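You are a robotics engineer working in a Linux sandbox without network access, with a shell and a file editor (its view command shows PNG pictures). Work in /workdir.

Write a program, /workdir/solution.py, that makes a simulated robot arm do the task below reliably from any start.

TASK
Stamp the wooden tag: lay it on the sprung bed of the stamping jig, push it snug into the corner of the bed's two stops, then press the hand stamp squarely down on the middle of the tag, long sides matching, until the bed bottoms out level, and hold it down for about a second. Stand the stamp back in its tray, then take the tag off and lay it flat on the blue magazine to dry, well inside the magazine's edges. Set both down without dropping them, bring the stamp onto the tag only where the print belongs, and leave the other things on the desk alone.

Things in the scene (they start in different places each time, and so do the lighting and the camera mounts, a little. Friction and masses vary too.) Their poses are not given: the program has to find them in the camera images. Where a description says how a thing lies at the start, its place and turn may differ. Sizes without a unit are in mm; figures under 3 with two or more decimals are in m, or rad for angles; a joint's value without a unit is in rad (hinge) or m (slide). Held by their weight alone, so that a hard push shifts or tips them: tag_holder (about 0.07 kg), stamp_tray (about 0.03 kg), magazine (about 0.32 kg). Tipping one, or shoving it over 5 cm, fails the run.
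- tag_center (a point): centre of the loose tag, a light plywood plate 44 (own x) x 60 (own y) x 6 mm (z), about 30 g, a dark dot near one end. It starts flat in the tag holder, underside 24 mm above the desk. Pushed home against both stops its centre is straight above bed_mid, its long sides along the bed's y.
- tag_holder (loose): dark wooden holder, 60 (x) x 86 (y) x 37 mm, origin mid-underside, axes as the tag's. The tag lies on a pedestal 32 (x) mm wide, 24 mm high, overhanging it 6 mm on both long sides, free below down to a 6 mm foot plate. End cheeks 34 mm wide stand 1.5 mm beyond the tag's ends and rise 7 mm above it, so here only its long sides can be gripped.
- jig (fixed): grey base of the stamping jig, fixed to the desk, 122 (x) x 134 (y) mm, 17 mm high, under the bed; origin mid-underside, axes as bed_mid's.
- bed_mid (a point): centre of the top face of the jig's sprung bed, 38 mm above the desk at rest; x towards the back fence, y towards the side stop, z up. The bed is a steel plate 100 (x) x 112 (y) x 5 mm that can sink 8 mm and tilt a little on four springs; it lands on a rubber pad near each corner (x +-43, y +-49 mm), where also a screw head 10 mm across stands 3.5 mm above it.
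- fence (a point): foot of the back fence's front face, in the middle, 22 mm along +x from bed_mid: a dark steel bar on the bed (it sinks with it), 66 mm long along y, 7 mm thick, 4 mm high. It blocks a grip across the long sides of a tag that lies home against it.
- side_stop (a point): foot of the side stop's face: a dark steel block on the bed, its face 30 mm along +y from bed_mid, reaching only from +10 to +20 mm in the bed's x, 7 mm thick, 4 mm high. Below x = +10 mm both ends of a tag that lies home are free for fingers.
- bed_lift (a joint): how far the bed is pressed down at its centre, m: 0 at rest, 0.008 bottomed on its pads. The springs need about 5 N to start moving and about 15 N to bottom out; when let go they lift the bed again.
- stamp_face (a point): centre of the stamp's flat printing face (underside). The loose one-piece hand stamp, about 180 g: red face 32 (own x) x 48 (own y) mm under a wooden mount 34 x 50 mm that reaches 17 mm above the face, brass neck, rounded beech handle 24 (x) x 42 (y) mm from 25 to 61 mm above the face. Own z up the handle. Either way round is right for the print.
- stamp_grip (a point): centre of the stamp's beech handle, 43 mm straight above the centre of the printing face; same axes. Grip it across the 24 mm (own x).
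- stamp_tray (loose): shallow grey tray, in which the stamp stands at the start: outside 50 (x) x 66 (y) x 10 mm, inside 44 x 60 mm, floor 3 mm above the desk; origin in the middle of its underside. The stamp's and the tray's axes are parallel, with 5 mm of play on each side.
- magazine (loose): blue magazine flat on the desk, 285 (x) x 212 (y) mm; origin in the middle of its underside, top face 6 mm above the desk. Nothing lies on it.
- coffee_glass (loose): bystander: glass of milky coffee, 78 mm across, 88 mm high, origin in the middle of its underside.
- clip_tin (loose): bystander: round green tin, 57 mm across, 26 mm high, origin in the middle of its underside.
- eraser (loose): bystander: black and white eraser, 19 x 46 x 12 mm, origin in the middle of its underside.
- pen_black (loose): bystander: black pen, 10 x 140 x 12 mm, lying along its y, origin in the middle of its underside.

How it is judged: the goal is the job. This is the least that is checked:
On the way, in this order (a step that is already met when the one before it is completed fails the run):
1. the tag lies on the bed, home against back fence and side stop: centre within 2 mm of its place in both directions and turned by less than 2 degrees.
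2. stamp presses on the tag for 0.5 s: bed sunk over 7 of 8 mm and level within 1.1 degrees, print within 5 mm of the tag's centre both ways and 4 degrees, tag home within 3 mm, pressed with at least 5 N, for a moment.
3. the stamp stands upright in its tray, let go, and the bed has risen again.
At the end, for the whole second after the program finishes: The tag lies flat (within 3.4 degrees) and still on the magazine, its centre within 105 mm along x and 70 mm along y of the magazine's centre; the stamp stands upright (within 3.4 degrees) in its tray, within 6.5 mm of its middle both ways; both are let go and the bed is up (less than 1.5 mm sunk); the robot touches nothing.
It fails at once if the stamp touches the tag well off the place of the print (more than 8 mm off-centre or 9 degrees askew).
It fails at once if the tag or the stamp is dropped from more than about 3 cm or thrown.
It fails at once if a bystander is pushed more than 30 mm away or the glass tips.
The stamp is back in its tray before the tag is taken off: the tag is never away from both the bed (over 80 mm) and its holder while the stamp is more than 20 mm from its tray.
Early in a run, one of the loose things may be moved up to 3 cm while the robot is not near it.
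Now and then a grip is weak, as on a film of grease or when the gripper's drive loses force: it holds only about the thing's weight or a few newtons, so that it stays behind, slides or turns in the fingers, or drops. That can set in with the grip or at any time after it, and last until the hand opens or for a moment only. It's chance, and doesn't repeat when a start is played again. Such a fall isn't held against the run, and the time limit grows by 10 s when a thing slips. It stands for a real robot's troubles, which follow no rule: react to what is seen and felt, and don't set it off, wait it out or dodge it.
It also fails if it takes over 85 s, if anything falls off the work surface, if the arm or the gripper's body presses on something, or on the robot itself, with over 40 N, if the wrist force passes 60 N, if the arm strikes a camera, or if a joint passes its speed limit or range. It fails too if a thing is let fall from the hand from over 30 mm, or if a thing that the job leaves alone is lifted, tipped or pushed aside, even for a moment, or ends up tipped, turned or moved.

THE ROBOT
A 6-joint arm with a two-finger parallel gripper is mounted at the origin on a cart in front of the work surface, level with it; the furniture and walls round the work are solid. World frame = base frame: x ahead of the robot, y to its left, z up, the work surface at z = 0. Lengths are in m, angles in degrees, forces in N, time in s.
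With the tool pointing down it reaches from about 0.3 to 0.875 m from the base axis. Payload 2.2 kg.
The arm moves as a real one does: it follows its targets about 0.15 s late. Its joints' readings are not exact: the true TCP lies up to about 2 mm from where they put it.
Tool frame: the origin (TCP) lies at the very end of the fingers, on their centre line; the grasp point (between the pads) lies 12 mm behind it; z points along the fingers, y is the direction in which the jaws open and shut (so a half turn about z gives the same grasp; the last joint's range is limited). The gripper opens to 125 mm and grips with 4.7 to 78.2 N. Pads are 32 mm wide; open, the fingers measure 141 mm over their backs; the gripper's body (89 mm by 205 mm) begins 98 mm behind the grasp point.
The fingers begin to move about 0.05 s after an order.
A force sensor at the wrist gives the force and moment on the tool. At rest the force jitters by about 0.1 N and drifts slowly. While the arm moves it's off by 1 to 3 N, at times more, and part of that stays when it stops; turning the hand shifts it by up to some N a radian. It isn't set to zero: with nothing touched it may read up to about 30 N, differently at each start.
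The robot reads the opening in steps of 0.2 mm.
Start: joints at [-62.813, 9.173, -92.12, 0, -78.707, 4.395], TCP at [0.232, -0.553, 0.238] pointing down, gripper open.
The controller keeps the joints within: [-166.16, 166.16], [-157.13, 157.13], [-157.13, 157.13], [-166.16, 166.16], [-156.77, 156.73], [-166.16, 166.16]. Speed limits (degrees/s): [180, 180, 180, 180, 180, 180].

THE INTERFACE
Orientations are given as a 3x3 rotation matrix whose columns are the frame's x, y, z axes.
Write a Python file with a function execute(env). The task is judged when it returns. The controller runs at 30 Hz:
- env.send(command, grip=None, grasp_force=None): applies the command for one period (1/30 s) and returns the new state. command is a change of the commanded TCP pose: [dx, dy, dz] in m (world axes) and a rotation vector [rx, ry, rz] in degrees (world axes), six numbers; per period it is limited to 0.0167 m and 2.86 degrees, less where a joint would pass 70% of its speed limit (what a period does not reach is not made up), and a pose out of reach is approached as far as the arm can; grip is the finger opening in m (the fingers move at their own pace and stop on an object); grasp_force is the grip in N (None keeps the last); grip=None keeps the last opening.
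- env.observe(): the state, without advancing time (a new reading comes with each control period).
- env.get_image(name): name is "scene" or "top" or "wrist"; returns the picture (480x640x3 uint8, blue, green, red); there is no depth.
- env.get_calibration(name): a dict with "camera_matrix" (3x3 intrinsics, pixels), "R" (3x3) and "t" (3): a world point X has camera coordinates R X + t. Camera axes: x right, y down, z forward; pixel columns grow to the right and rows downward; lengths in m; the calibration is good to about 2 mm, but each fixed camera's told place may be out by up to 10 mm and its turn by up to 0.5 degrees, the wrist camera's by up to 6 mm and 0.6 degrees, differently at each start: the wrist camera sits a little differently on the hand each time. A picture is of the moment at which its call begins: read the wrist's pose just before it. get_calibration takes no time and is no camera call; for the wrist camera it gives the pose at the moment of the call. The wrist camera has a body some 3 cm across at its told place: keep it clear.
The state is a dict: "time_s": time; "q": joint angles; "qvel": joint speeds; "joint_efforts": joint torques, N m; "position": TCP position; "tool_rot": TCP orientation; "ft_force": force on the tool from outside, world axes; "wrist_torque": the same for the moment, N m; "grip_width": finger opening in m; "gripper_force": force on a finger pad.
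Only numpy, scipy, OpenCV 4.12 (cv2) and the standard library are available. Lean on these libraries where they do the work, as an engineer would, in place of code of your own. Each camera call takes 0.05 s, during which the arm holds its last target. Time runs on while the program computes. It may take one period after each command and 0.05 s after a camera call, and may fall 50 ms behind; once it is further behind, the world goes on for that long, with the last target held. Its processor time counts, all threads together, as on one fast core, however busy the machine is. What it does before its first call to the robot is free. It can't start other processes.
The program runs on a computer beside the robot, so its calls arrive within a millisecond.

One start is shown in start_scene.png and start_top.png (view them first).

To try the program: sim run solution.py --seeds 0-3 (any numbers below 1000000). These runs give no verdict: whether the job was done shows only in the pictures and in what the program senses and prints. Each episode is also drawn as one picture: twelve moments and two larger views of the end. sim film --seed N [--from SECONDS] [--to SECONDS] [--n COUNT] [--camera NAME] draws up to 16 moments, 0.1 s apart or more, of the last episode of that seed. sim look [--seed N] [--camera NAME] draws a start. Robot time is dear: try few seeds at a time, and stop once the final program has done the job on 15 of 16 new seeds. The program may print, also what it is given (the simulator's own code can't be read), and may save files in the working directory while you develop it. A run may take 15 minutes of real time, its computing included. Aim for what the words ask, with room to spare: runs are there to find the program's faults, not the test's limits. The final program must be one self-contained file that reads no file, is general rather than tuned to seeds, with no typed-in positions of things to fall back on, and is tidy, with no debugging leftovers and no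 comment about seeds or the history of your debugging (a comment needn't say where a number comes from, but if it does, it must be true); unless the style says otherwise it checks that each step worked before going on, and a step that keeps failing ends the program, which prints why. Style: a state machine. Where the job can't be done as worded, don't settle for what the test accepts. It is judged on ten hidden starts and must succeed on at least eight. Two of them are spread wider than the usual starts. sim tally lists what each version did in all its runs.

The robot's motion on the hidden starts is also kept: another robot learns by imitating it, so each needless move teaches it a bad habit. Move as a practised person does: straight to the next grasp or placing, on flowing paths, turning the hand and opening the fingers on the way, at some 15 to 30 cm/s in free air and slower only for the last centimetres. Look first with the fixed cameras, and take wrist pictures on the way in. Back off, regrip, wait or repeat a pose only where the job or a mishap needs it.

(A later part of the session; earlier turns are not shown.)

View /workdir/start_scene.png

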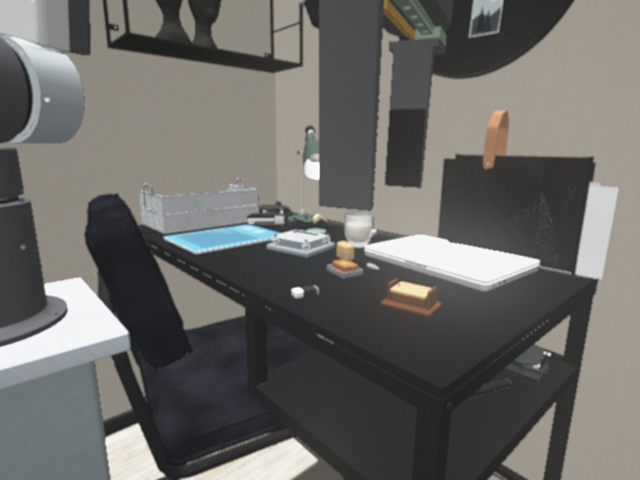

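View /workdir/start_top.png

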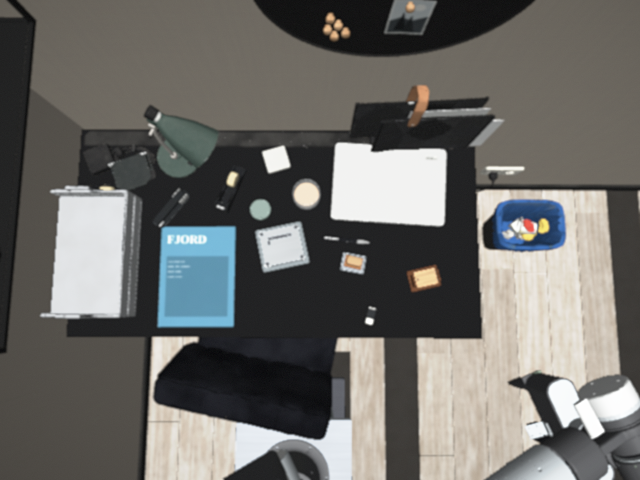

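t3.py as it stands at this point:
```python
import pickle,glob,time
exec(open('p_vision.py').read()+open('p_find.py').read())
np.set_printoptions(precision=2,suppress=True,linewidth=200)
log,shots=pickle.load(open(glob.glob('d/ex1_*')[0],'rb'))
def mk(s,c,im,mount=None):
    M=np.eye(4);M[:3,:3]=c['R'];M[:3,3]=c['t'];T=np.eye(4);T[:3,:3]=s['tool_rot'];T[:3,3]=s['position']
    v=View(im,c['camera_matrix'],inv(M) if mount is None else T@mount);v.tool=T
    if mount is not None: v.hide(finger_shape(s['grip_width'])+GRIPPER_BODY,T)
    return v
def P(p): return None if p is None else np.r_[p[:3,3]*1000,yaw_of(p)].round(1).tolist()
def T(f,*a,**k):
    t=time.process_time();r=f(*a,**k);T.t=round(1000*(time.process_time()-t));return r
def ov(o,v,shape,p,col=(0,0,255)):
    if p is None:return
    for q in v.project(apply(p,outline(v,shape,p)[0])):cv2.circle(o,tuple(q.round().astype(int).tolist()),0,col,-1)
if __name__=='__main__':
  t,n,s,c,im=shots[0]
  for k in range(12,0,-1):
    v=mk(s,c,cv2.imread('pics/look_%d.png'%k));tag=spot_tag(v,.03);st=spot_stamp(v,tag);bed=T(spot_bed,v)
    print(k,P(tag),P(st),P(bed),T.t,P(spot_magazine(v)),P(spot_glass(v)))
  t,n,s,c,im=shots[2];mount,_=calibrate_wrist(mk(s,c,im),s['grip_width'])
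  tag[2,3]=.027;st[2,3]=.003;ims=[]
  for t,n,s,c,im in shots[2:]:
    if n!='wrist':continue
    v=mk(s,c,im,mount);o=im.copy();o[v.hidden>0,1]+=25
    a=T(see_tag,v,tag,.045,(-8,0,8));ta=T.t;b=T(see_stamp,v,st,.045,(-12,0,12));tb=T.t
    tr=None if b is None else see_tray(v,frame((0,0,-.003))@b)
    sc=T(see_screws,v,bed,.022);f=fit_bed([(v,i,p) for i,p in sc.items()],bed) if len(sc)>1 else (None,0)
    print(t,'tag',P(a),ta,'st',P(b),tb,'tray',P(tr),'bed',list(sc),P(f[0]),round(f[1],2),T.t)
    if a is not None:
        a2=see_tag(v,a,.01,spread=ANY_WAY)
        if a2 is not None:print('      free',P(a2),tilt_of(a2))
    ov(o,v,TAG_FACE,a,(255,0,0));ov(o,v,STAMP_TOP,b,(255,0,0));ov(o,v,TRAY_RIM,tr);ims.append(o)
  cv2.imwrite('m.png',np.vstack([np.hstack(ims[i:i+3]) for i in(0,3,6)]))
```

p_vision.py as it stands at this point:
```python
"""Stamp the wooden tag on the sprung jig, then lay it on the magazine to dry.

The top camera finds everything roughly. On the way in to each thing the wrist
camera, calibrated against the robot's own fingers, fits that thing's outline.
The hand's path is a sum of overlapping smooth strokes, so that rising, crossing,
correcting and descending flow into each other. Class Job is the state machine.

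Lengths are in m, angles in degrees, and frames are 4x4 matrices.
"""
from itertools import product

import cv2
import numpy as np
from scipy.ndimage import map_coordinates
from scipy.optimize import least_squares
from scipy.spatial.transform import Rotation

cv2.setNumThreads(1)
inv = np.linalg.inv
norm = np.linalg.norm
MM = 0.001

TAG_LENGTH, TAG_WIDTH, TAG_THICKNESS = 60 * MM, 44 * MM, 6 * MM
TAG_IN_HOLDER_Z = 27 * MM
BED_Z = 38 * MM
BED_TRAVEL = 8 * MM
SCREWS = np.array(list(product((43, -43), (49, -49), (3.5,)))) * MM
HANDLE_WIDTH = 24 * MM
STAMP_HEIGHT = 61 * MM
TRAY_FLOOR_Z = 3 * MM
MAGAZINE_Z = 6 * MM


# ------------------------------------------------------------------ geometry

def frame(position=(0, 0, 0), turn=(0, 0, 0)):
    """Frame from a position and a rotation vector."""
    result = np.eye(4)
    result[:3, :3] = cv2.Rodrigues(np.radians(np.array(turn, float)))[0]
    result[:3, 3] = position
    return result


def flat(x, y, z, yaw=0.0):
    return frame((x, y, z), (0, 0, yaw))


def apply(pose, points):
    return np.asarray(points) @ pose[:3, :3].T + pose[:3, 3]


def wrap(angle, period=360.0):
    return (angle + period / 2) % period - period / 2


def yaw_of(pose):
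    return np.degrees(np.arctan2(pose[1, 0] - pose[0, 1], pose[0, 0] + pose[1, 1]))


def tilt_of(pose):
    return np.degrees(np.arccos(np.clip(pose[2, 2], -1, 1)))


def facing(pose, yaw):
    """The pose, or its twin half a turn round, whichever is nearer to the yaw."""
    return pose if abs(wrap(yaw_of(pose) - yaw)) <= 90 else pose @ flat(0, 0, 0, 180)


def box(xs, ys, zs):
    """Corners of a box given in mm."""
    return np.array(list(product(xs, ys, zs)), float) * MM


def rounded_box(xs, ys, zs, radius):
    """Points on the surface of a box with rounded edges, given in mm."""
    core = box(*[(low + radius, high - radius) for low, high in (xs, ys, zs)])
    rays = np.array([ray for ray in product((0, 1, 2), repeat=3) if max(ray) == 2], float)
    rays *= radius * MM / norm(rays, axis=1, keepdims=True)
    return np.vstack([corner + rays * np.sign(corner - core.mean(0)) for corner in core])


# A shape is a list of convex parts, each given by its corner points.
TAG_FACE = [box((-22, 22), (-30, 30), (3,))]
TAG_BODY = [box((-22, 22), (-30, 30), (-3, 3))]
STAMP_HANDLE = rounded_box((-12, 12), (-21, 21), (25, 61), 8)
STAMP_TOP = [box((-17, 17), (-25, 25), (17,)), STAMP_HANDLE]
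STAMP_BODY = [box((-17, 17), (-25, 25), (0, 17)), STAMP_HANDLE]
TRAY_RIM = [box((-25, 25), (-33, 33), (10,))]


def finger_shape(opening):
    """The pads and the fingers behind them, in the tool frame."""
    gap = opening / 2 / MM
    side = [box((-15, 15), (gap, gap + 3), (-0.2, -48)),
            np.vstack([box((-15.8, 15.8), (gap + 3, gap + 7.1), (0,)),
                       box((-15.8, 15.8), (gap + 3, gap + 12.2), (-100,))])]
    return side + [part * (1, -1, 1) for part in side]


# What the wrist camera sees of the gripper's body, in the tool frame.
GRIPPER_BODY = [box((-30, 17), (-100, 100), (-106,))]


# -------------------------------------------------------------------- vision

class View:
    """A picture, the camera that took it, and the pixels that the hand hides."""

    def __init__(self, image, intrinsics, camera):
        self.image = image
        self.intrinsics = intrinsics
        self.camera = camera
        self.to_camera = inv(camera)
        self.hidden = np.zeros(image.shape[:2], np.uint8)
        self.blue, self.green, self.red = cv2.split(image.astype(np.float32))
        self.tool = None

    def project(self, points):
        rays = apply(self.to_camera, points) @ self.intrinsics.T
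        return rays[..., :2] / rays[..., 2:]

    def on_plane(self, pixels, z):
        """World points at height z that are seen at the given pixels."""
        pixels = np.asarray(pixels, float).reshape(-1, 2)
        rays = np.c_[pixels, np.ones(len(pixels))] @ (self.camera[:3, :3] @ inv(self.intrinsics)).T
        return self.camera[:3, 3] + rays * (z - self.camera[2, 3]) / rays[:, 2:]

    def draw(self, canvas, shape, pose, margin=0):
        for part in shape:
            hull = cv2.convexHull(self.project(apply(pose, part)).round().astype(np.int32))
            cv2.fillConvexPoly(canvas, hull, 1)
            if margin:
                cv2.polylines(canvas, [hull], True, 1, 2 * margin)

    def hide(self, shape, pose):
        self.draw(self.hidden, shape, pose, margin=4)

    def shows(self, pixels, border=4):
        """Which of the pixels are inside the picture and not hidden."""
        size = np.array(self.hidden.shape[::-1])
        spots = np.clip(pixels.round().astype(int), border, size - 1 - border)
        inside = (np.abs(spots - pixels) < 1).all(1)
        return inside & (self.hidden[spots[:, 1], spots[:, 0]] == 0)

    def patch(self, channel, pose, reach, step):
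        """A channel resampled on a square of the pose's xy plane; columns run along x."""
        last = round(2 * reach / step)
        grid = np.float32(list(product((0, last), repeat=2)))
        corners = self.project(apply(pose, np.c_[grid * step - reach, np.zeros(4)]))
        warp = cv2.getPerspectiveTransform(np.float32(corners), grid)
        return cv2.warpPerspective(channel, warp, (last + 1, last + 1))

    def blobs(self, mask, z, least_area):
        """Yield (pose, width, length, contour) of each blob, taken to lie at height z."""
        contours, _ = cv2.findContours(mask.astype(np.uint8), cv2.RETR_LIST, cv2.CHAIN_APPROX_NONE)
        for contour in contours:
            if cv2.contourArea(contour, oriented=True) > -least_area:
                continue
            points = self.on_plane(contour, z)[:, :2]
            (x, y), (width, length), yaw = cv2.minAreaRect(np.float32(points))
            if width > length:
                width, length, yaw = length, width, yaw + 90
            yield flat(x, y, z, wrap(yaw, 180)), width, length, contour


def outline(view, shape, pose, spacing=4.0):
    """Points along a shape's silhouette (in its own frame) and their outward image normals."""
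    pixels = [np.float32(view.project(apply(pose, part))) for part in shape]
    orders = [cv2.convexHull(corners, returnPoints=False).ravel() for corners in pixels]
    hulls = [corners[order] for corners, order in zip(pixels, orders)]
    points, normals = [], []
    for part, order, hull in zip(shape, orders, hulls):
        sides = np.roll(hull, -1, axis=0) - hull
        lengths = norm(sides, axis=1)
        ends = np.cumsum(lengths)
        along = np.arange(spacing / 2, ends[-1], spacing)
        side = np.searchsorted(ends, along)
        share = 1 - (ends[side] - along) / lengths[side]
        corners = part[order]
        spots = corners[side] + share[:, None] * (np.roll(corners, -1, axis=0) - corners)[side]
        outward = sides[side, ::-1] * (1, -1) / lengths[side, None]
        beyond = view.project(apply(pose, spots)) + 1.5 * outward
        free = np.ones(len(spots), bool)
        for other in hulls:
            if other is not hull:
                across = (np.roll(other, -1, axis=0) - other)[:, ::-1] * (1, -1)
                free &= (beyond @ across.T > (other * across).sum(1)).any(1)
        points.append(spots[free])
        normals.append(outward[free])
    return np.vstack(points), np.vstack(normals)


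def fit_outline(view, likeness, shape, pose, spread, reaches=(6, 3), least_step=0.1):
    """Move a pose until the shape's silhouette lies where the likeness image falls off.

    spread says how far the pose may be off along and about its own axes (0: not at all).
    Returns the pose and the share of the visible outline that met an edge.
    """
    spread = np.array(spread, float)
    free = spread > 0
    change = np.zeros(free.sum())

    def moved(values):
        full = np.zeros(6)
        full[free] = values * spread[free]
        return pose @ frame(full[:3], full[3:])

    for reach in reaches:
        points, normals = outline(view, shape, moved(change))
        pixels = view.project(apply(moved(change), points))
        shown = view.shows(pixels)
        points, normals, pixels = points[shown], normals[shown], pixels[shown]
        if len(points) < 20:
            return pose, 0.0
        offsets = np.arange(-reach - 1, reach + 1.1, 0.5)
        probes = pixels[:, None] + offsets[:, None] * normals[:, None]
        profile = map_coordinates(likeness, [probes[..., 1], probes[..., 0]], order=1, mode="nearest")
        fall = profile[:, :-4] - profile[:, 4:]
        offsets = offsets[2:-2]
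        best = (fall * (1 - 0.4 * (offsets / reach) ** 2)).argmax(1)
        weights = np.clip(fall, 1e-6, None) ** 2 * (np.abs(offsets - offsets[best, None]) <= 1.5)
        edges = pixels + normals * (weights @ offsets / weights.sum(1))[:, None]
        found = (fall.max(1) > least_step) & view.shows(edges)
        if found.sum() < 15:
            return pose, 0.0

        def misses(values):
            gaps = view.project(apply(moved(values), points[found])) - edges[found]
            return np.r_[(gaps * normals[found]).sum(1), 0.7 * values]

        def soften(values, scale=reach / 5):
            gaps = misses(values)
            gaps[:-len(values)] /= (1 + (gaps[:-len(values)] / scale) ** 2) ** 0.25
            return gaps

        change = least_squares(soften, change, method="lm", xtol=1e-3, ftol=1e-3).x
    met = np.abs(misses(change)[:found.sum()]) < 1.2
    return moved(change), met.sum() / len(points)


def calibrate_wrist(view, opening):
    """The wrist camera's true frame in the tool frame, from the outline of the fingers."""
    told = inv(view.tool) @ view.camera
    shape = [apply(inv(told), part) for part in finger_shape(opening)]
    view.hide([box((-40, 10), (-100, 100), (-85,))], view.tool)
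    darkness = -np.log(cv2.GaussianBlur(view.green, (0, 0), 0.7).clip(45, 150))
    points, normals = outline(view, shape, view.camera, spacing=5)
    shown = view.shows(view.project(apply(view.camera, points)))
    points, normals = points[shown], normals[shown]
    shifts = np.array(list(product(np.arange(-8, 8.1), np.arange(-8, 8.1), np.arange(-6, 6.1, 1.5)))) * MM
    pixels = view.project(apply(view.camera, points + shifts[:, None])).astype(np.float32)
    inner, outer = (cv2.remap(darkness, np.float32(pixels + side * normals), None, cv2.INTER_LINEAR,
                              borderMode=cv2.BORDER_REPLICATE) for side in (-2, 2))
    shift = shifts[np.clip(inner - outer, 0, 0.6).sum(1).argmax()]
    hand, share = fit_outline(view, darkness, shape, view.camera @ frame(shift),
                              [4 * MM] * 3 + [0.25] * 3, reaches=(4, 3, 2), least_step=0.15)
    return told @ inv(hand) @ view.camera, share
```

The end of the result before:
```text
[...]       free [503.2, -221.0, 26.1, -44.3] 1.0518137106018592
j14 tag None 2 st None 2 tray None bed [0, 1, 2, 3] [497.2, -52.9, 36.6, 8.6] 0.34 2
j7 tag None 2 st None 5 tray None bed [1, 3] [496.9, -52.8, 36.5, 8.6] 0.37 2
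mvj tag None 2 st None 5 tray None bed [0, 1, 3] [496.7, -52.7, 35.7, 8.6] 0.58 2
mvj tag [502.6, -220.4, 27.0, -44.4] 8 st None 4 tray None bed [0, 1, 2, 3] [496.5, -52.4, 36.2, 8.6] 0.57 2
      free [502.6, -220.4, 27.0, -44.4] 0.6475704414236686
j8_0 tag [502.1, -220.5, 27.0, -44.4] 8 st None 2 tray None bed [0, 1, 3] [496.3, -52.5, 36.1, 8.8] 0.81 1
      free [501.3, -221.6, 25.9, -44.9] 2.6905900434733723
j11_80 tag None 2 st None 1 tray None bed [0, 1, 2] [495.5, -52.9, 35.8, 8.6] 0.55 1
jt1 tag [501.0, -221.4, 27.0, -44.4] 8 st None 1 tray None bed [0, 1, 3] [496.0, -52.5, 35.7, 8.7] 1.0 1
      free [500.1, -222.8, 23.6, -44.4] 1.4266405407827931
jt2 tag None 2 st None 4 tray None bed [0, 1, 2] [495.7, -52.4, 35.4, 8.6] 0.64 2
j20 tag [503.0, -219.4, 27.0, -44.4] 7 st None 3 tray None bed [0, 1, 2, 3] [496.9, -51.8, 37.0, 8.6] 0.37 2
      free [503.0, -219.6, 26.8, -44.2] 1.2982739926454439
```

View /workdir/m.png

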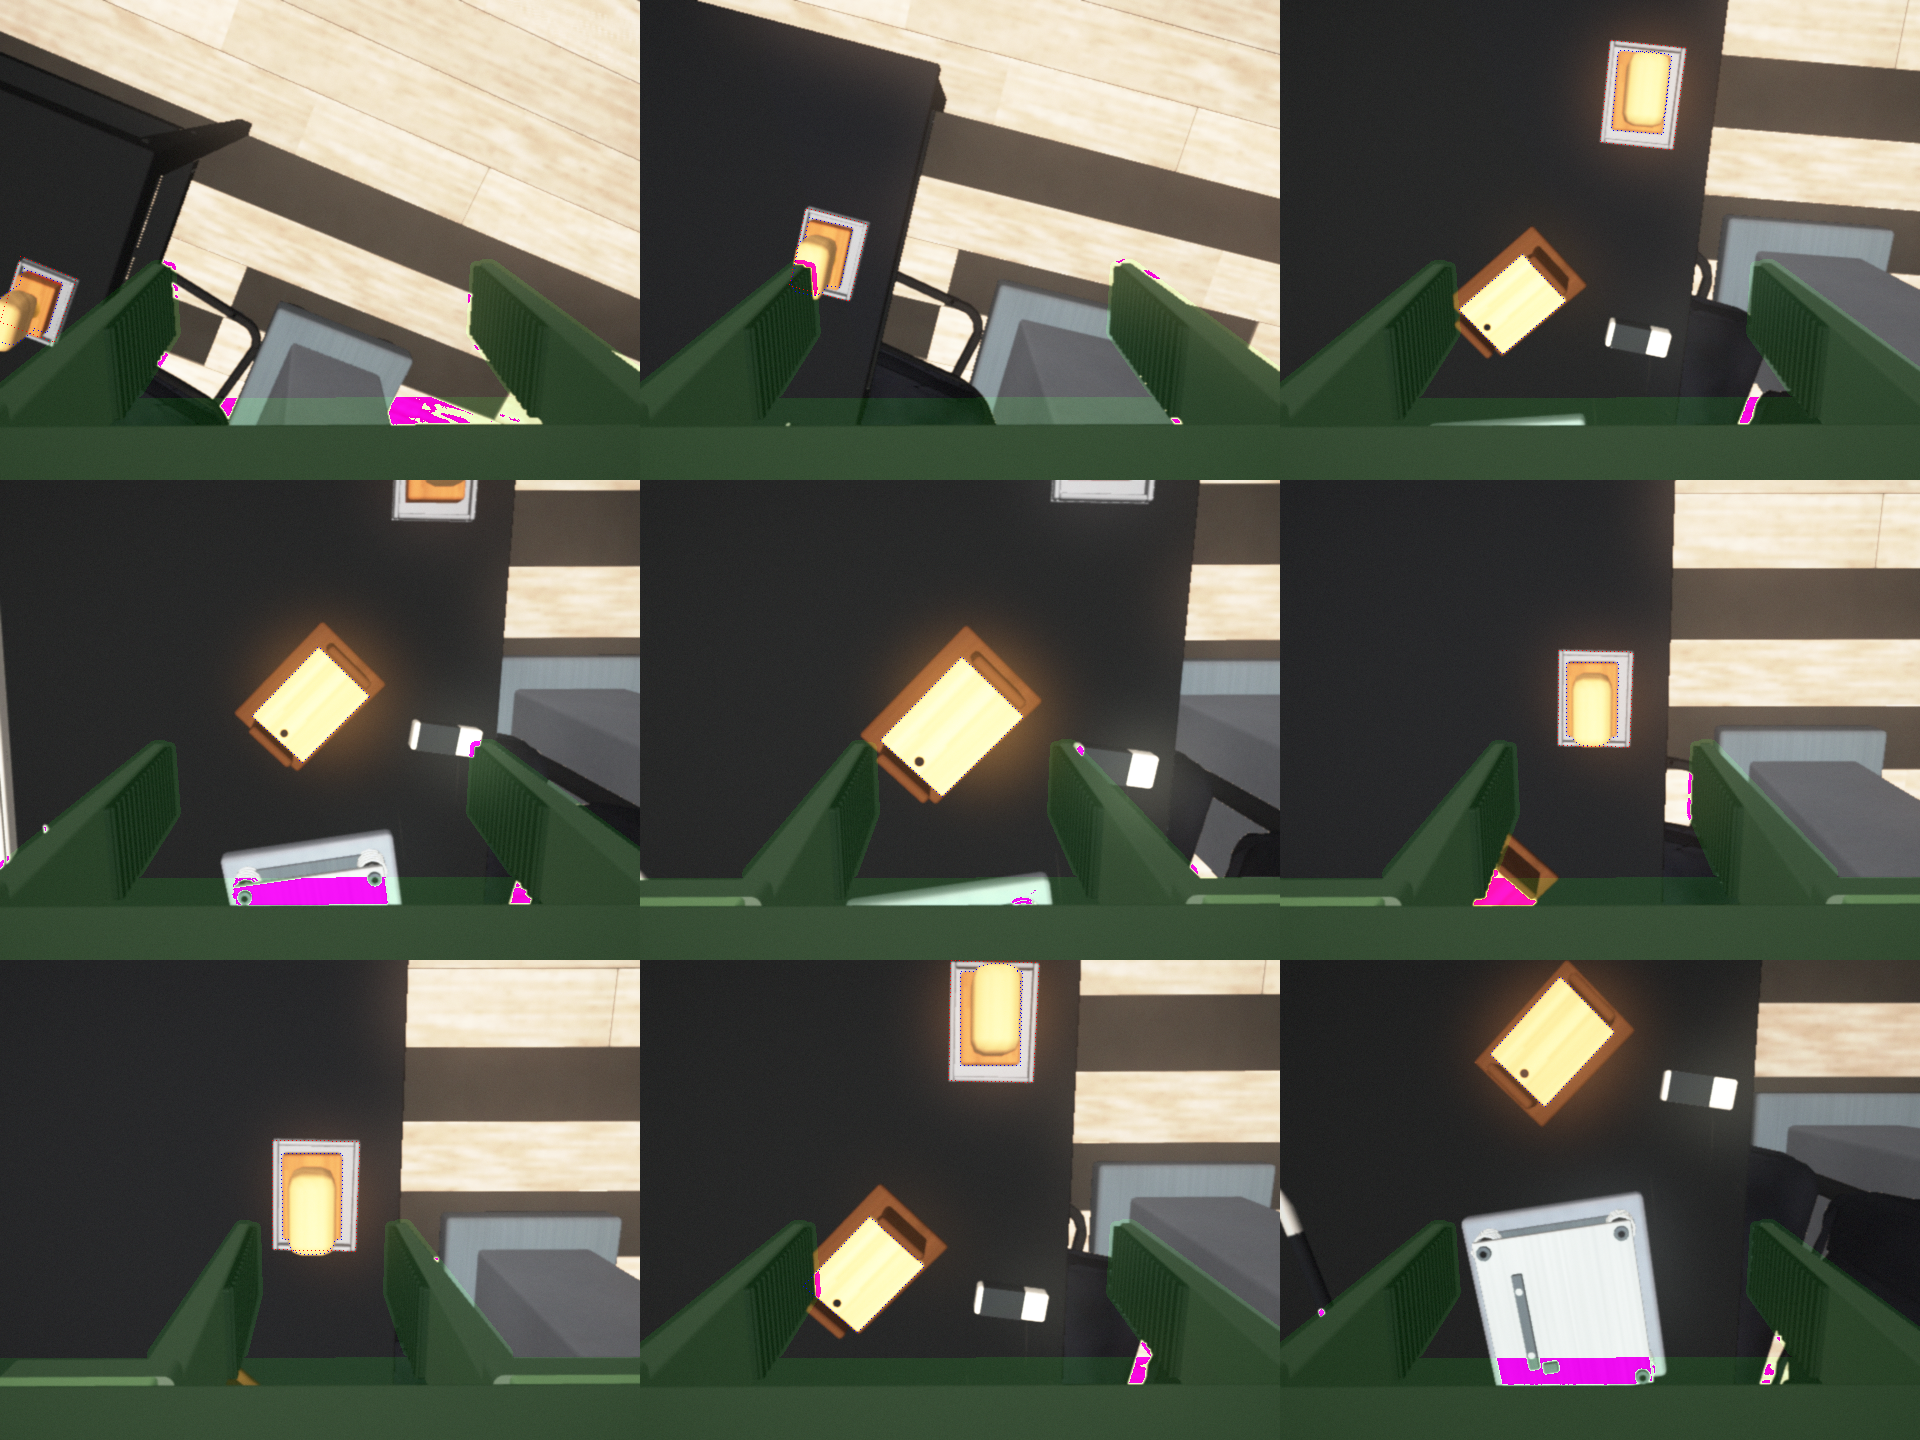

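```bash
cd /workdir; sed -i 's/(49, -49), (3.5,)))) \* MM/(49, -49), (1.75,)))) * MM  # middles of the heads/' p_vision.py
cat > p_arm.py <<'E'


# -------------------------------------------------------------------- motion

PERIOD = 1 / 30
LAG = 0.15
FLIP = frame(turn=(180, 0, 0))

# The hand's posture is a vector: TCP position, tilt, heading and finger opening.
X, Y, Z, TILT_X, TILT_Y, HEADING, OPENING = range(7)
ACROSS = [X, Y, TILT_X, TILT_Y, HEADING]
START_POSTURE = (0.232, -0.553, 0.238, 0, 0, -67.208, 0.125)
TOP_SPEED = np.array([0.3, 0.3, 0.22, 50, 50, 75, 0.2])
TOP_ACCELERATION = np.array([1.2, 1.2, 1.2, 200, 200, 300, 3.0])


class Slipped(Exception):
    """The fingers have closed where a thing was held."""


class Blocked(Exception):
    """The hand has met something where the way should be free."""


def tool_frame(posture):
    tilted = frame(posture[:3], (posture[TILT_X], posture[TILT_Y], 0))
    return tilted @ flat(0, 0, 0, posture[HEADING]) @ FLIP


def posture_of(tool):
    """Position, tilt and heading of a tool frame; the heading unwinds the last joint."""
    upright = tool @ FLIP
    axis = np.cross((0, 0, 1), upright[:3, 2])
    tilt = axis * tilt_of(upright) / max(norm(axis), 1e-9)
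    bearing = np.degrees(np.arctan2(tool[1, 3], tool[0, 3]))
    heading = bearing + wrap(yaw_of(frame(turn=-tilt) @ upright) - bearing)
    return np.r_[tool[:3, 3], tilt[:2], heading]


def ease(share):
    share = np.clip(share, 0, 1)
    return share * share * (3 - 2 * share)


class Arm:
    """Plays a sum of smooth strokes, while watching the grip and the wrist force."""

    def __init__(self, env):
        self.env = env
        self.state = env.observe()
        self.base = np.array(START_POSTURE)
        self.sent = tool_frame(self.base)
        self.strokes = []
        self.grasp_force = 20.0
        self.held_width = None
        self.forces = [self.state["ft_force"]]
        self.mount = None

    @property
    def time(self):
        return self.state["time_s"]

    @property
    def tool(self):
        return frame(self.state["position"]) @ np.pad(self.state["tool_rot"], (0, 1)) + np.diag((0, 0, 0, 1)) \
            + np.pad(self.state["position"][:, None], ((0, 1), (3, 0)))

    @property
    def goal(self):
        return self.base + sum(change for _, _, change in self.strokes)

    @property
    def arrival(self):
        """When the last stroke ends."""
        return max([self.time] + [start + duration for start, duration, _ in self.strokes])

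    def path(self, times):
        times = np.asarray(times)[..., None]
        return self.base + 0 * times + sum(ease((times - start) / duration) * change
                                           for start, duration, change in self.strokes)

    def stroke(self, axes, values, start=None, duration=None):
        """A stroke that takes the goal's axes to the values, as (start, duration, change)."""
        change = np.zeros(7)
        change[axes] = values - self.goal[axes]
        size = np.abs(change)
        size[[X, Y]] = norm(change[[X, Y]])
        shortest = max((1.5 * size / TOP_SPEED).max(), np.sqrt(6 * size / TOP_ACCELERATION).max(), 0.1)
        return self.time if start is None else start, max(shortest, duration or 0), change

    def glide(self, axes, values, start=None, duration=None):
        """Add a stroke to the path; returns when it will end."""
        start, duration, change = self.stroke(axes, values, start, duration)
        self.strokes.append((start, duration, change))
        return start + duration

    def halt(self):
        self.base, self.strokes = self.path(self.time), []

    def tick(self):
        """Follow the path for one period."""
        posture = self.path(self.time + PERIOD)
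        target = tool_frame(posture)
        shift = (target - self.sent)[:3, 3]
        turn = Rotation.from_matrix(target[:3, :3] @ self.sent[:3, :3].T).as_rotvec(degrees=True)
        share = 1 / max(1, norm(shift) / 0.014, norm(turn) / 2.8)
        self.sent[:3, 3] += share * shift
        self.sent[:3, :3] = frame(turn=share * turn)[:3, :3] @ self.sent[:3, :3]
        self.state = self.env.send(share * np.r_[shift, turn], grip=float(np.clip(posture[OPENING], 0, 0.125)),
                                   grasp_force=self.grasp_force)
        self.forces = self.forces[-8:] + [self.state["ft_force"]]
        self.base += sum(change for start, duration, change in self.strokes if start + duration <= self.time)
        self.strokes = [stroke for stroke in self.strokes if stroke[0] + stroke[1] > self.time]
        if self.held_width and self.state["grip_width"] < self.held_width - 4 * MM:
            self.held_width = None
            self.halt()
            raise Slipped

    def jolt(self):
        """How much the upward force on the tool has risen in the last quarter of a second."""
        return self.forces[-1][2] - np.mean(self.forces[:3], axis=0)[2]

    def run(self, until):
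        """Follow the path up to a time, stopping if the hand runs into something."""
        while self.time < until - PERIOD / 2:
            self.tick()

    def run_guarded(self, until):
        while self.time < until - PERIOD / 2:
            self.tick()
            if self.jolt() > 9:
                self.stop_on_contact(2 * MM)
                raise Blocked

    def stop_on_contact(self, relief=0.0):
        self.halt()
        self.base[Z] = self.state["position"][2] + relief

    def creep_down(self, lowest, speed=0.018):
        """Go on down, after the present strokes, until something is felt. False if nothing is."""
        self.run_guarded(self.arrival - 0.1)
        quiet_until = self.time + 0.2
        while self.state["position"][2] > lowest:
            self.base[Z] -= speed * PERIOD
            self.tick()
            if self.jolt() > (6 if self.time < quiet_until else 3):
                return True
        return False

    def look(self, name="wrist"):
        """Take a picture. The wrist camera's pose is corrected once it is calibrated."""
        self.state = self.env.observe()
        tool, opening = self.tool, self.state["grip_width"]
        told = self.env.get_calibration(name)
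        image = self.env.get_image(name)
        camera = inv(rigid(told["R"], told["t"]))
        calibrated = name == "wrist" and self.mount is not None
        view = View(image, np.asarray(told["camera_matrix"]), tool @ self.mount if calibrated else camera)
        view.tool = tool
        if calibrated:
            view.hide(finger_shape(opening) + GRIPPER_BODY, tool)
        self.state = self.env.observe()
        return view
E
python3 - <<'E'
s=open('p_arm.py').read()
a=s.index('        return frame(self.state["position"]) @');b=s.index('    @property\n    def goal')
s=s[:a]+'        return rigid(self.state["tool_rot"], self.state["position"])\n\n'+s[b:]
open('p_arm.py','w').write(s)
s=open('p_vision.py').read()
a=s.index('def frame(');b=s.index('def flat(')
s=s[:a]+'''def rigid(rotation, position):
    result = np.eye(4)
    result[:3, :3], result[:3, 3] = rotation, position
    return result


def frame(position=(0, 0, 0), turn=(0, 0, 0)):
    """Frame from a position and a rotation vector."""
    return rigid(cv2.Rodrigues(np.radians(np.array(turn, float)))[0], position)


'''+s[b:]
open('p_vision.py','w').write(s)
E
cat > p_job.py <<'E'


# ----------------------------------------------------------------------- job

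# Tool frames in the frame of the thing that is gripped.
TAG_BY_SIDES = flat(0, 0, -2 * MM, -90) @ FLIP
TAG_BY_ENDS = flat(-10 * MM, 0, -2 * MM) @ FLIP
STAMP_BY_HANDLE = flat(0, 0, 31 * MM, -90) @ FLIP
HALF_TURN = flat(0, 0, 0, 180)

# Where the tag is laid on the bed: a finger fits between it and the fence.
LAYING_SPOT = frame((-12.5 * MM, -3.5 * MM, TAG_THICKNESS / 2))
TAG_FORCE, STAMP_FORCE, PUSH_FORCE = 20.0, 55.0, 4.7
PRESS_FORCE = 25.0


class Failure(Exception):
    """The job cannot go on."""


class Job:
    """The state machine: each state is a method that returns the next state."""

    def __init__(self, env):
        self.arm = Arm(env)
        self.sightings = []
        self.held = None
        self.load = None

    def run(self):
        state = self.survey
        while state:
            print(f"{self.arm.time:5.1f} s  {state.__name__}")
            state = state()

    # -- paths

    def obstacles(self):
        """What stands on the desk, as (pose, half sizes, top)."""
        things = [(self.bed, (61, 67), 45), (self.holder, (30, 43), 37), (self.tray, (25, 33), 10),
                  (self.glass, (50, 50), 88)]
        if self.load != "stamp":
            things.append((self.stamp, (17, 25), (self.stamp[2, 3] + STAMP_HEIGHT) / MM))
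        return [(pose, np.array(half) * MM, top * MM) for pose, half, top in things if pose is not None]

    def safe_height(self, postures):
        """The lowest TCP height at which the hand and its load clear everything."""
        heights = np.full(len(postures), 26 * MM)
        for pose, half, top in self.obstacles():
            local = (postures[:, :2] - pose[:2, 3]) @ flat(0, 0, 0, yaw_of(pose))[:2, :2]
            near = norm(np.clip(np.abs(local) - half, 0, None), axis=1) < 55 * MM
            heights[near] = np.maximum(heights[near], top)
        hang = self.held[2, 3] if self.load else 0
        return heights + max(hang, 0) + 9 * MM

    def add_when_clear(self, stroke, shaft):
        """Add a stroke at the earliest time that keeps the path above things or within the shaft."""
        arm = self.arm
        _, duration, change = stroke
        for start in np.arange(arm.time, arm.arrival + PERIOD, PERIOD):
            times = np.arange(start, start + duration + PERIOD, PERIOD)
            path = arm.path(times) + ease((times - start) / duration)[:, None] * change
            aside = norm(path[:, :2] - shaft[:2], axis=1) + np.abs(path[:, HEADING] - shaft[HEADING]) * 0.5 * MM
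            in_shaft = aside < 1 * MM + 0.12 * (path[:, Z] - shaft[Z])
            if (in_shaft | (path[:, Z] >= self.safe_height(path))).all():
                break
        arm.strokes.append((start, duration, change))
        return start, start + duration

    def cross(self, target, height):
        """Set out for a place above the target posture, at least as high as given."""
        arm = self.arm
        here = arm.path(arm.time)
        line = np.linspace(here[:6], target, 30)
        cruise = max(height, self.safe_height(line).max() + 12 * MM)
        across = arm.stroke(ACROSS, target[ACROSS])
        arm.glide([Z], cruise, duration=across[1] if cruise < here[Z] else None)
        return self.add_when_clear(across, here)

    def descend(self, z):
        shaft = self.arm.goal
        shaft[Z] = z
        return self.add_when_clear(self.arm.stroke([Z], z), shaft)

    def approach(self, target, height, locate, hover=0.0, opening=None):
        """Go to a posture that wrist pictures correct on the way in; the last strokes are left running.

        locate(view) gives the corrected posture or None. Returns the posture, None if never seen.
        """
        arm = self.arm
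        start, end = self.cross(target, height)
        if opening is not None:
            arm.glide([OPENING], opening, start=start + 0.3 * (end - start), duration=0.35 * (end - start))
        while arm.time < end + LAG and (norm(arm.state["position"][:2] - target[:2]) > 0.075
                                        or arm.time < end - 0.45):
            arm.tick()
        while (target := locate(arm.look())) is None:
            if arm.time > end + LAG:
                return None
            arm.run(arm.time + 0.15)
        arm.glide(ACROSS, target[ACROSS], duration=end - arm.time)
        start, end = self.descend(target[Z] + hover)
        arm.run_guarded(start + 0.4 * (end - start))
        better = locate(arm.look())
        if better is not None:
            if norm(better[:2] - target[:2]) > 4 * MM:
                arm.halt()
            target = better
            arm.glide(ACROSS, target[ACROSS], duration=0.2)
            self.descend(target[Z] + hover)
        return target

    def nearest_posture(self, tools, heading=None):
        """Of equivalent tool frames, the posture that needs the least turning."""
        heading = self.arm.goal[HEADING] if heading is None else heading

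        def cost(posture):
            wound = abs(posture[HEADING] - np.degrees(np.arctan2(posture[Y], posture[X])))
            return abs(posture[HEADING] - heading) + 1000 * (wound > 155)
        return min(map(posture_of, tools), key=cost)

    def placing(self, pose):
        """The posture that puts the load at the pose, either way round."""
        return self.nearest_posture([twin @ inv(self.held) for twin in (pose, pose @ HALF_TURN)])

    # -- hand

    def grip(self, name, pose, width, force):
        """Close on a thing as the hand arrives. True if the fingers stop at its width."""
        arm = self.arm
        arm.run_guarded(arm.arrival)
        arm.grasp_force = force
        arm.run_guarded(arm.glide([OPENING], width - 10 * MM, duration=0.3) + 0.2)
        if abs(arm.state["grip_width"] - width) > 2.5 * MM:
            return False
        arm.held_width = arm.state["grip_width"]
        self.load, self.held = name, inv(arm.tool) @ pose
        return True

    def let_go(self, play):
        arm = self.arm
        width, arm.held_width, self.load = arm.state["grip_width"], None, None
        arm.base[OPENING] = width
        arm.run(arm.glide([OPENING], width + play) + 0.1)

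    def watch_bed(self, view):
        """Add the screws seen in a view to the estimate of the bed's pose."""
        screws = see_screws(view, self.bed, 3 * MM if self.sightings else 26 * MM)
        fresh = [(view, index, pixel) for index, pixel in screws.items()]
        if len(fresh) < 2 or fit_bed(fresh, self.bed)[1] > 1.5:
            return False
        self.sightings = self.sightings[-4:] + fresh
        self.bed = fit_bed(self.sightings, self.bed)[0]
        print('   bed',P(self.bed),list(screws),P(fit_bed(fresh, self.bed)[0]))
        return True

    # -- states

    def survey(self):
        view = self.arm.look("top")
        self.bed, self.magazine, self.glass = spot_bed(view), spot_magazine(view), spot_glass(view)
        tag = spot_tag(view, 30 * MM)
        stamp = spot_stamp(view, tag)
        self.tag = flat(*tag[:2, 3], TAG_IN_HOLDER_Z, yaw_of(tag))
        self.stamp = flat(*stamp[:2, 3], TRAY_FLOOR_Z, yaw_of(stamp))
        self.holder, self.tray = self.tag, frame((0, 0, -TRAY_FLOOR_Z)) @ self.stamp
        self.arm.mount, share = calibrate_wrist(self.arm.look(), self.arm.state["grip_width"])
        print('   ',P(self.bed),P(self.tag),P(self.stamp),P(self.magazine),share)
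        return self.pick_tag

    def pick_tag(self):
        def grasp():
            return self.nearest_posture([twin @ TAG_BY_SIDES for twin in (self.tag, self.tag @ HALF_TURN)],
                                        wrap(yaw_of(self.bed), 180) - 90)

        def locate(view):
            tag = see_tag(view, self.tag, 50 * MM, (-12, -4, 4, 12))
            print('   tag',P(tag))
            if tag is None:
                return None
            self.tag = self.holder = tag
            return grasp()
        self.approach(grasp(), 0.09, locate, opening=TAG_WIDTH + 22 * MM)
        print(self.grip("tag", self.tag, TAG_WIDTH, TAG_FORCE))
        return self.lay_tag

    def lay_tag(self):
        arm = self.arm

        def locate(view):
            tag = see_tag(view, view.tool @ self.held, 8 * MM, spread=ANY_WAY)
            print('   inhand',None if tag is None else (P(inv(view.tool @ self.held) @ tag),tilt_of(inv(view.tool @ self.held) @ tag)))
            return self.placing(self.bed @ LAYING_SPOT) if self.watch_bed(view) else None
        target = self.approach(self.placing(self.bed @ LAYING_SPOT), 0.08, locate, hover=6 * MM)
        print(arm.creep_down(target[Z] - 6 * MM), (arm.state['position'][2]-target[Z])*1000)
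        arm.stop_on_contact()
        self.tag = self.bed @ LAYING_SPOT
        self.let_go(3 * MM)
        return self.push_tag

    def push_tag(self):
        arm = self.arm

        def over_bed(x, y, z):
            return self.nearest_posture([self.bed @ flat(x * MM, y * MM, z * MM, turn) @ FLIP for turn in (-90, 90)])
        top = arm.glide([Z], self.bed[2, 3] + 10 * MM)
        arm.run(top - 0.1)
        view = arm.look()
        self.watch_bed(view)
        tag = see_tag(view, self.tag, 10 * MM)
        print('   laid', P(inv(self.bed) @ tag))
        x, y = (inv(self.bed) @ tag)[:2, 3] / MM
        start = over_bed(x - 25 + 38, y, 1.5)
        arm.glide([OPENING], 76 * MM, duration=0.35)
        end = arm.glide(ACROSS, start[ACROSS], duration=0.35)
        end = arm.glide([Z], start[Z], start=end - 0.1)
        arm.grasp_force = PUSH_FORCE
        end = arm.glide(ACROSS, over_bed(-25 + 38, 1.5, 0)[ACROSS], start=end - 0.03, duration=0.6)
        arm.glide([OPENING], 65 * MM, start=end - 0.1, duration=0.3)
        end = arm.glide(ACROSS, over_bed(-25 + 38, 4, 0)[ACROSS], start=end - 0.1, duration=0.5)
        arm.run_guarded(end + LAG)
        print('   width',arm.state['grip_width'], P(inv(self.bed)@arm.tool))
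        self.let_go(6 * MM)
        arm.run(arm.glide([Z], self.bed[2, 3] + 35 * MM) - 0.3)
        view = arm.look()
        self.watch_bed(view)
        self.tag = see_tag(view, self.bed @ frame((0, 0, 3 * MM)), 15 * MM)
        print('   home', P(inv(self.bed) @ self.tag))
        return self.pick_stamp

    def pick_stamp(self):
        def grasp():
            return self.nearest_posture([twin @ STAMP_BY_HANDLE for twin in (self.stamp, self.stamp @ HALF_TURN)],
                                        wrap(yaw_of(self.bed), 180) - 90)

        def locate(view):
            stamp = see_stamp(view, self.stamp, 50 * MM, (-15, -5, 5, 15))
            if stamp is None:
                return None
            self.stamp = stamp
            tray = see_tray(view, frame((0, 0, -TRAY_FLOOR_Z)) @ stamp)
            print('   stamp',P(stamp),P(tray))
            self.tray = tray
            return grasp()
        self.approach(grasp(), 0.095, locate, opening=HANDLE_WIDTH + 26 * MM)
        print(self.grip("stamp", self.stamp, HANDLE_WIDTH, STAMP_FORCE))
        return self.press

    def inhand(self, view):
        stamp = see_stamp(view, view.tool @ self.held, 12 * MM, spread=ANY_WAY)
        print('   inhand',None if stamp is None else (P(inv(view.tool @ self.held) @ stamp),tilt_of(inv(view.tool @ self.held) @ stamp)))

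    def press(self):
        arm = self.arm

        def locate(view):
            self.inhand(view)
            self.watch_bed(view)
            return self.placing(self.tag @ frame((0, 0, 3 * MM)))
        target = self.approach(self.placing(self.tag @ frame((0, 0, 3 * MM))), 0.0, locate, hover=6 * MM)
        print(arm.creep_down(target[Z] - 6 * MM), (arm.state['position'][2]-target[Z])*1000)
        free = np.mean(arm.forces[:3], axis=0)[2]
        until = None
        while until is None or arm.time < until:
            force = arm.state["ft_force"][2] - free
            speed = 0.015 if arm.base[Z] > target[Z] - 7.5 * MM else np.clip((PRESS_FORCE - force) * 0.0003, -0.004, 0.004)
            arm.base[Z] -= speed * PERIOD
            arm.tick()
            if until is None and force > PRESS_FORCE - 4:
                until = arm.time + 1.1
        arm.run(arm.glide([Z], target[Z] + 4 * MM, duration=0.45) - 0.2)
        return self.return_stamp

    def return_stamp(self):
        arm = self.arm

        def locate(view):
            self.inhand(view)
            view.hide(STAMP_BODY, view.tool @ self.held)
            print('   tray',P(see_tray(view, self.tray)))
            return self.placing(self.tray @ frame((0, 0, TRAY_FLOOR_Z)))
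        target = self.approach(self.placing(self.tray @ frame((0, 0, TRAY_FLOOR_Z))), 0.0, locate, hover=5 * MM)
        print(arm.creep_down(target[Z] - 6 * MM, 0.012), (arm.state['position'][2]-target[Z])*1000)
        arm.stop_on_contact()
        self.stamp = arm.tool @ self.held
        self.let_go(24 * MM)
        arm.run(arm.glide([Z], 0.09) - 0.25)
        view = arm.look()
        print('   back',P(see_stamp(view, self.stamp, 10 * MM)),P(see_tray(view, self.tray)))
        return self.take_tag

    def take_tag(self):
        def grasp():
            tag = facing(self.tag, yaw_of(self.bed))
            return self.nearest_posture([tag @ TAG_BY_ENDS @ turn for turn in (np.eye(4), HALF_TURN)], 0)

        def locate(view):
            self.watch_bed(view)
            tag = see_tag(view, self.tag, 15 * MM)
            print('   tag',P(tag), None if tag is None else P(inv(self.bed) @ tag))
            if tag is None:
                return None
            self.tag = tag
            return grasp()
        self.approach(grasp(), 0.08, locate, opening=TAG_LENGTH + 16 * MM)
        print(self.grip("tag", self.tag, TAG_LENGTH, TAG_FORCE))
        return self.set_tag

    def set_tag(self):
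        arm = self.arm
        spot = flat(*self.magazine[:2, 3], MAGAZINE_Z + 3 * MM, yaw_of(self.tag))
        target = self.placing(spot)
        self.approach(target, 0.0, lambda view: target, hover=5 * MM)
        print(arm.creep_down(target[Z] - 6 * MM, 0.012), (arm.state['position'][2]-target[Z])*1000)
        arm.stop_on_contact()
        self.let_go(14 * MM)
        arm.run(arm.glide([Z], 0.07) + LAG)
        print(P(see_tag(arm.look(), spot, 15 * MM, spread=ANY_WAY)), P(spot))


def P(p): return None if p is None else np.r_[p[:3,3]*1000,yaw_of(p)].round(1).tolist()


def execute(env):
    Job(env).run()
E
cat > harness.py <<'E'


import pickle as _pk, os as _os, traceback as _tb
_execute = execute
class _Env:
    def __init__(s, env): s.e=env; s.log=[]; s.shots=[]; s.cal=None
    def observe(s): return s.e.observe()
    def get_calibration(s,n): return s.e.get_calibration(n)
    def get_image(s,n):
        st=s.e.observe();c=s.e.get_calibration(n);im=s.e.get_image(n);s.shots.append(('%.2f'%st['time_s'],n,st,c,im));return im
    def send(s,c,grip=None,grasp_force=None):
        st=s.e.send(c,grip=grip,grasp_force=grasp_force);s.log.append((np.array(c),grip,grasp_force,st));return st
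def execute(env):
    e=_Env(env)
    try: _execute(e)
    except Exception: print(_tb.format_exc())
    name='d/r_%03d_%d.pkl'%(len(_os.listdir('d')),_os.getpid())
    _pk.dump((e.log,e.shots),open(name,'wb'));print(name)
E
cat p_vision.py p_find.py p_arm.py p_job.py harness.py > dev.py; sim run dev.py --seeds 1-1
```

```text
seed 1: ran (25.37 s, 0.05 s of it while the program computed)
  peaks (forces smoothed over 0.04 s; joint_speed as a share of its limit): {'wrist_N': 23.05, 'joint_speed': 0.44}
  printed:
      0.0 s  survey
        [488.0, -40.0, 38.0, 8.0] [495.2, -207.8, 27.0, -46.3] [421.3, -355.2, 3.0, -1.1] [541.2, 238.9, 6.0, -84.5] 0.36538461538461536
      0.1 s  pick_tag
       tag [503.5, -221.4, 27.0, -44.4]
       tag [503.1, -221.5, 27.0, -44.3]
    True
      3.0 s  lay_tag
       inhand ([0.9, 0.2, -0.8, -0.2], np.float64(1.1667338437450263))
       inhand ([1.0, -0.5, -0.3, -0.3], np.float64(2.250814220780913))
       bed [496.9, -52.9, 38.1, 8.7] [1, 3] [496.9, -52.9, 38.1, 8.7]
       inhand ([1.0, -0.4, -0.3, -0.2], np.float64(2.188370372757629))
       bed [496.9, -52.8, 38.0, 8.7] [1, 3] [496.8, -52.8, 38.0, 8.7]
    True -0.44150969410249735
      5.2 s  push_tag
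       bed [496.7, -52.8, 38.0, 8.7] [1, 3] [496.5, -52.8, 37.9, 8.7]
       laid [-10.1, -4.8, 3.0, -0.2]
       width 0.06501 [10.4, 1.6, 1.7, -48.6]
       bed [496.6, -52.7, 37.8, 8.7] [1, 3] [496.6, -52.7, 37.6, 8.7]
       home [0.1, -0.5, 3.0, -0.3]
      7.3 s  pick_stamp
       stamp [427.6, -368.7, 3.0, -0.4] [425.7, -367.4, -0.0, -1.3]
       stamp [427.5, -369.4, 3.0, -0.5] [425.6, -367.7, -0.0, -1.2]
    True
      9.6 s  press
       inhand ([1.6, -7.6, -1.7, -0.1], np.float64(13.004252776746695))
       inhand ([2.5, -6.0, -2.0, -0.8], np.float64(10.571956709208486))
       bed [496.6, -52.7, 37.7, 8.7] [1, 3] [496.9, -52.7, 37.7, 8.7]
    True -0.21957983296146122
     15.0 s  return_stamp
       inhand ([2.3, -7.6, -1.0, -0.7], np.float64(12.857791949893347))
       tray [425.7, -367.4, -0.0, -1.3]
       inhand ([2.1, -7.1, -1.5, -0.3], np.float64(12.475905832006701))
       tray [425.7, -367.6, -0.0, -1.4]
    True -0.04292189125191387
       back [428.5, -368.1, 3.0, -1.2] [425.5, -367.5, -0.0, -1.4]
     18.1 s  take_tag
       bed [496.4, -52.7, 37.6, 8.8] [0, 1, 3] [496.1, -52.6, 37.2, 8.6]
       tag [496.5, -53.1, 40.8, 8.6] [0.0, -0.3, 3.2, -0.2]
       bed [496.1, -52.6, 37.3, 8.8] [0, 1, 3] [496.1, -52.6, 37.8, 8.8]
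       tag [496.5, -52.6, 40.8, 8.7] [0.3, 0.0, 3.5, -0.1]
    True
     20.7 s  set_tag
    True 0.29281795095941265
    [542.6, 238.5, 8.5, 8.5] [541.2, 238.9, 9.0, 8.7]
    d/r_002_1448.pkl
seed 1 drawn, picture: /workdir/pics/film_3_1.png
1 run
```

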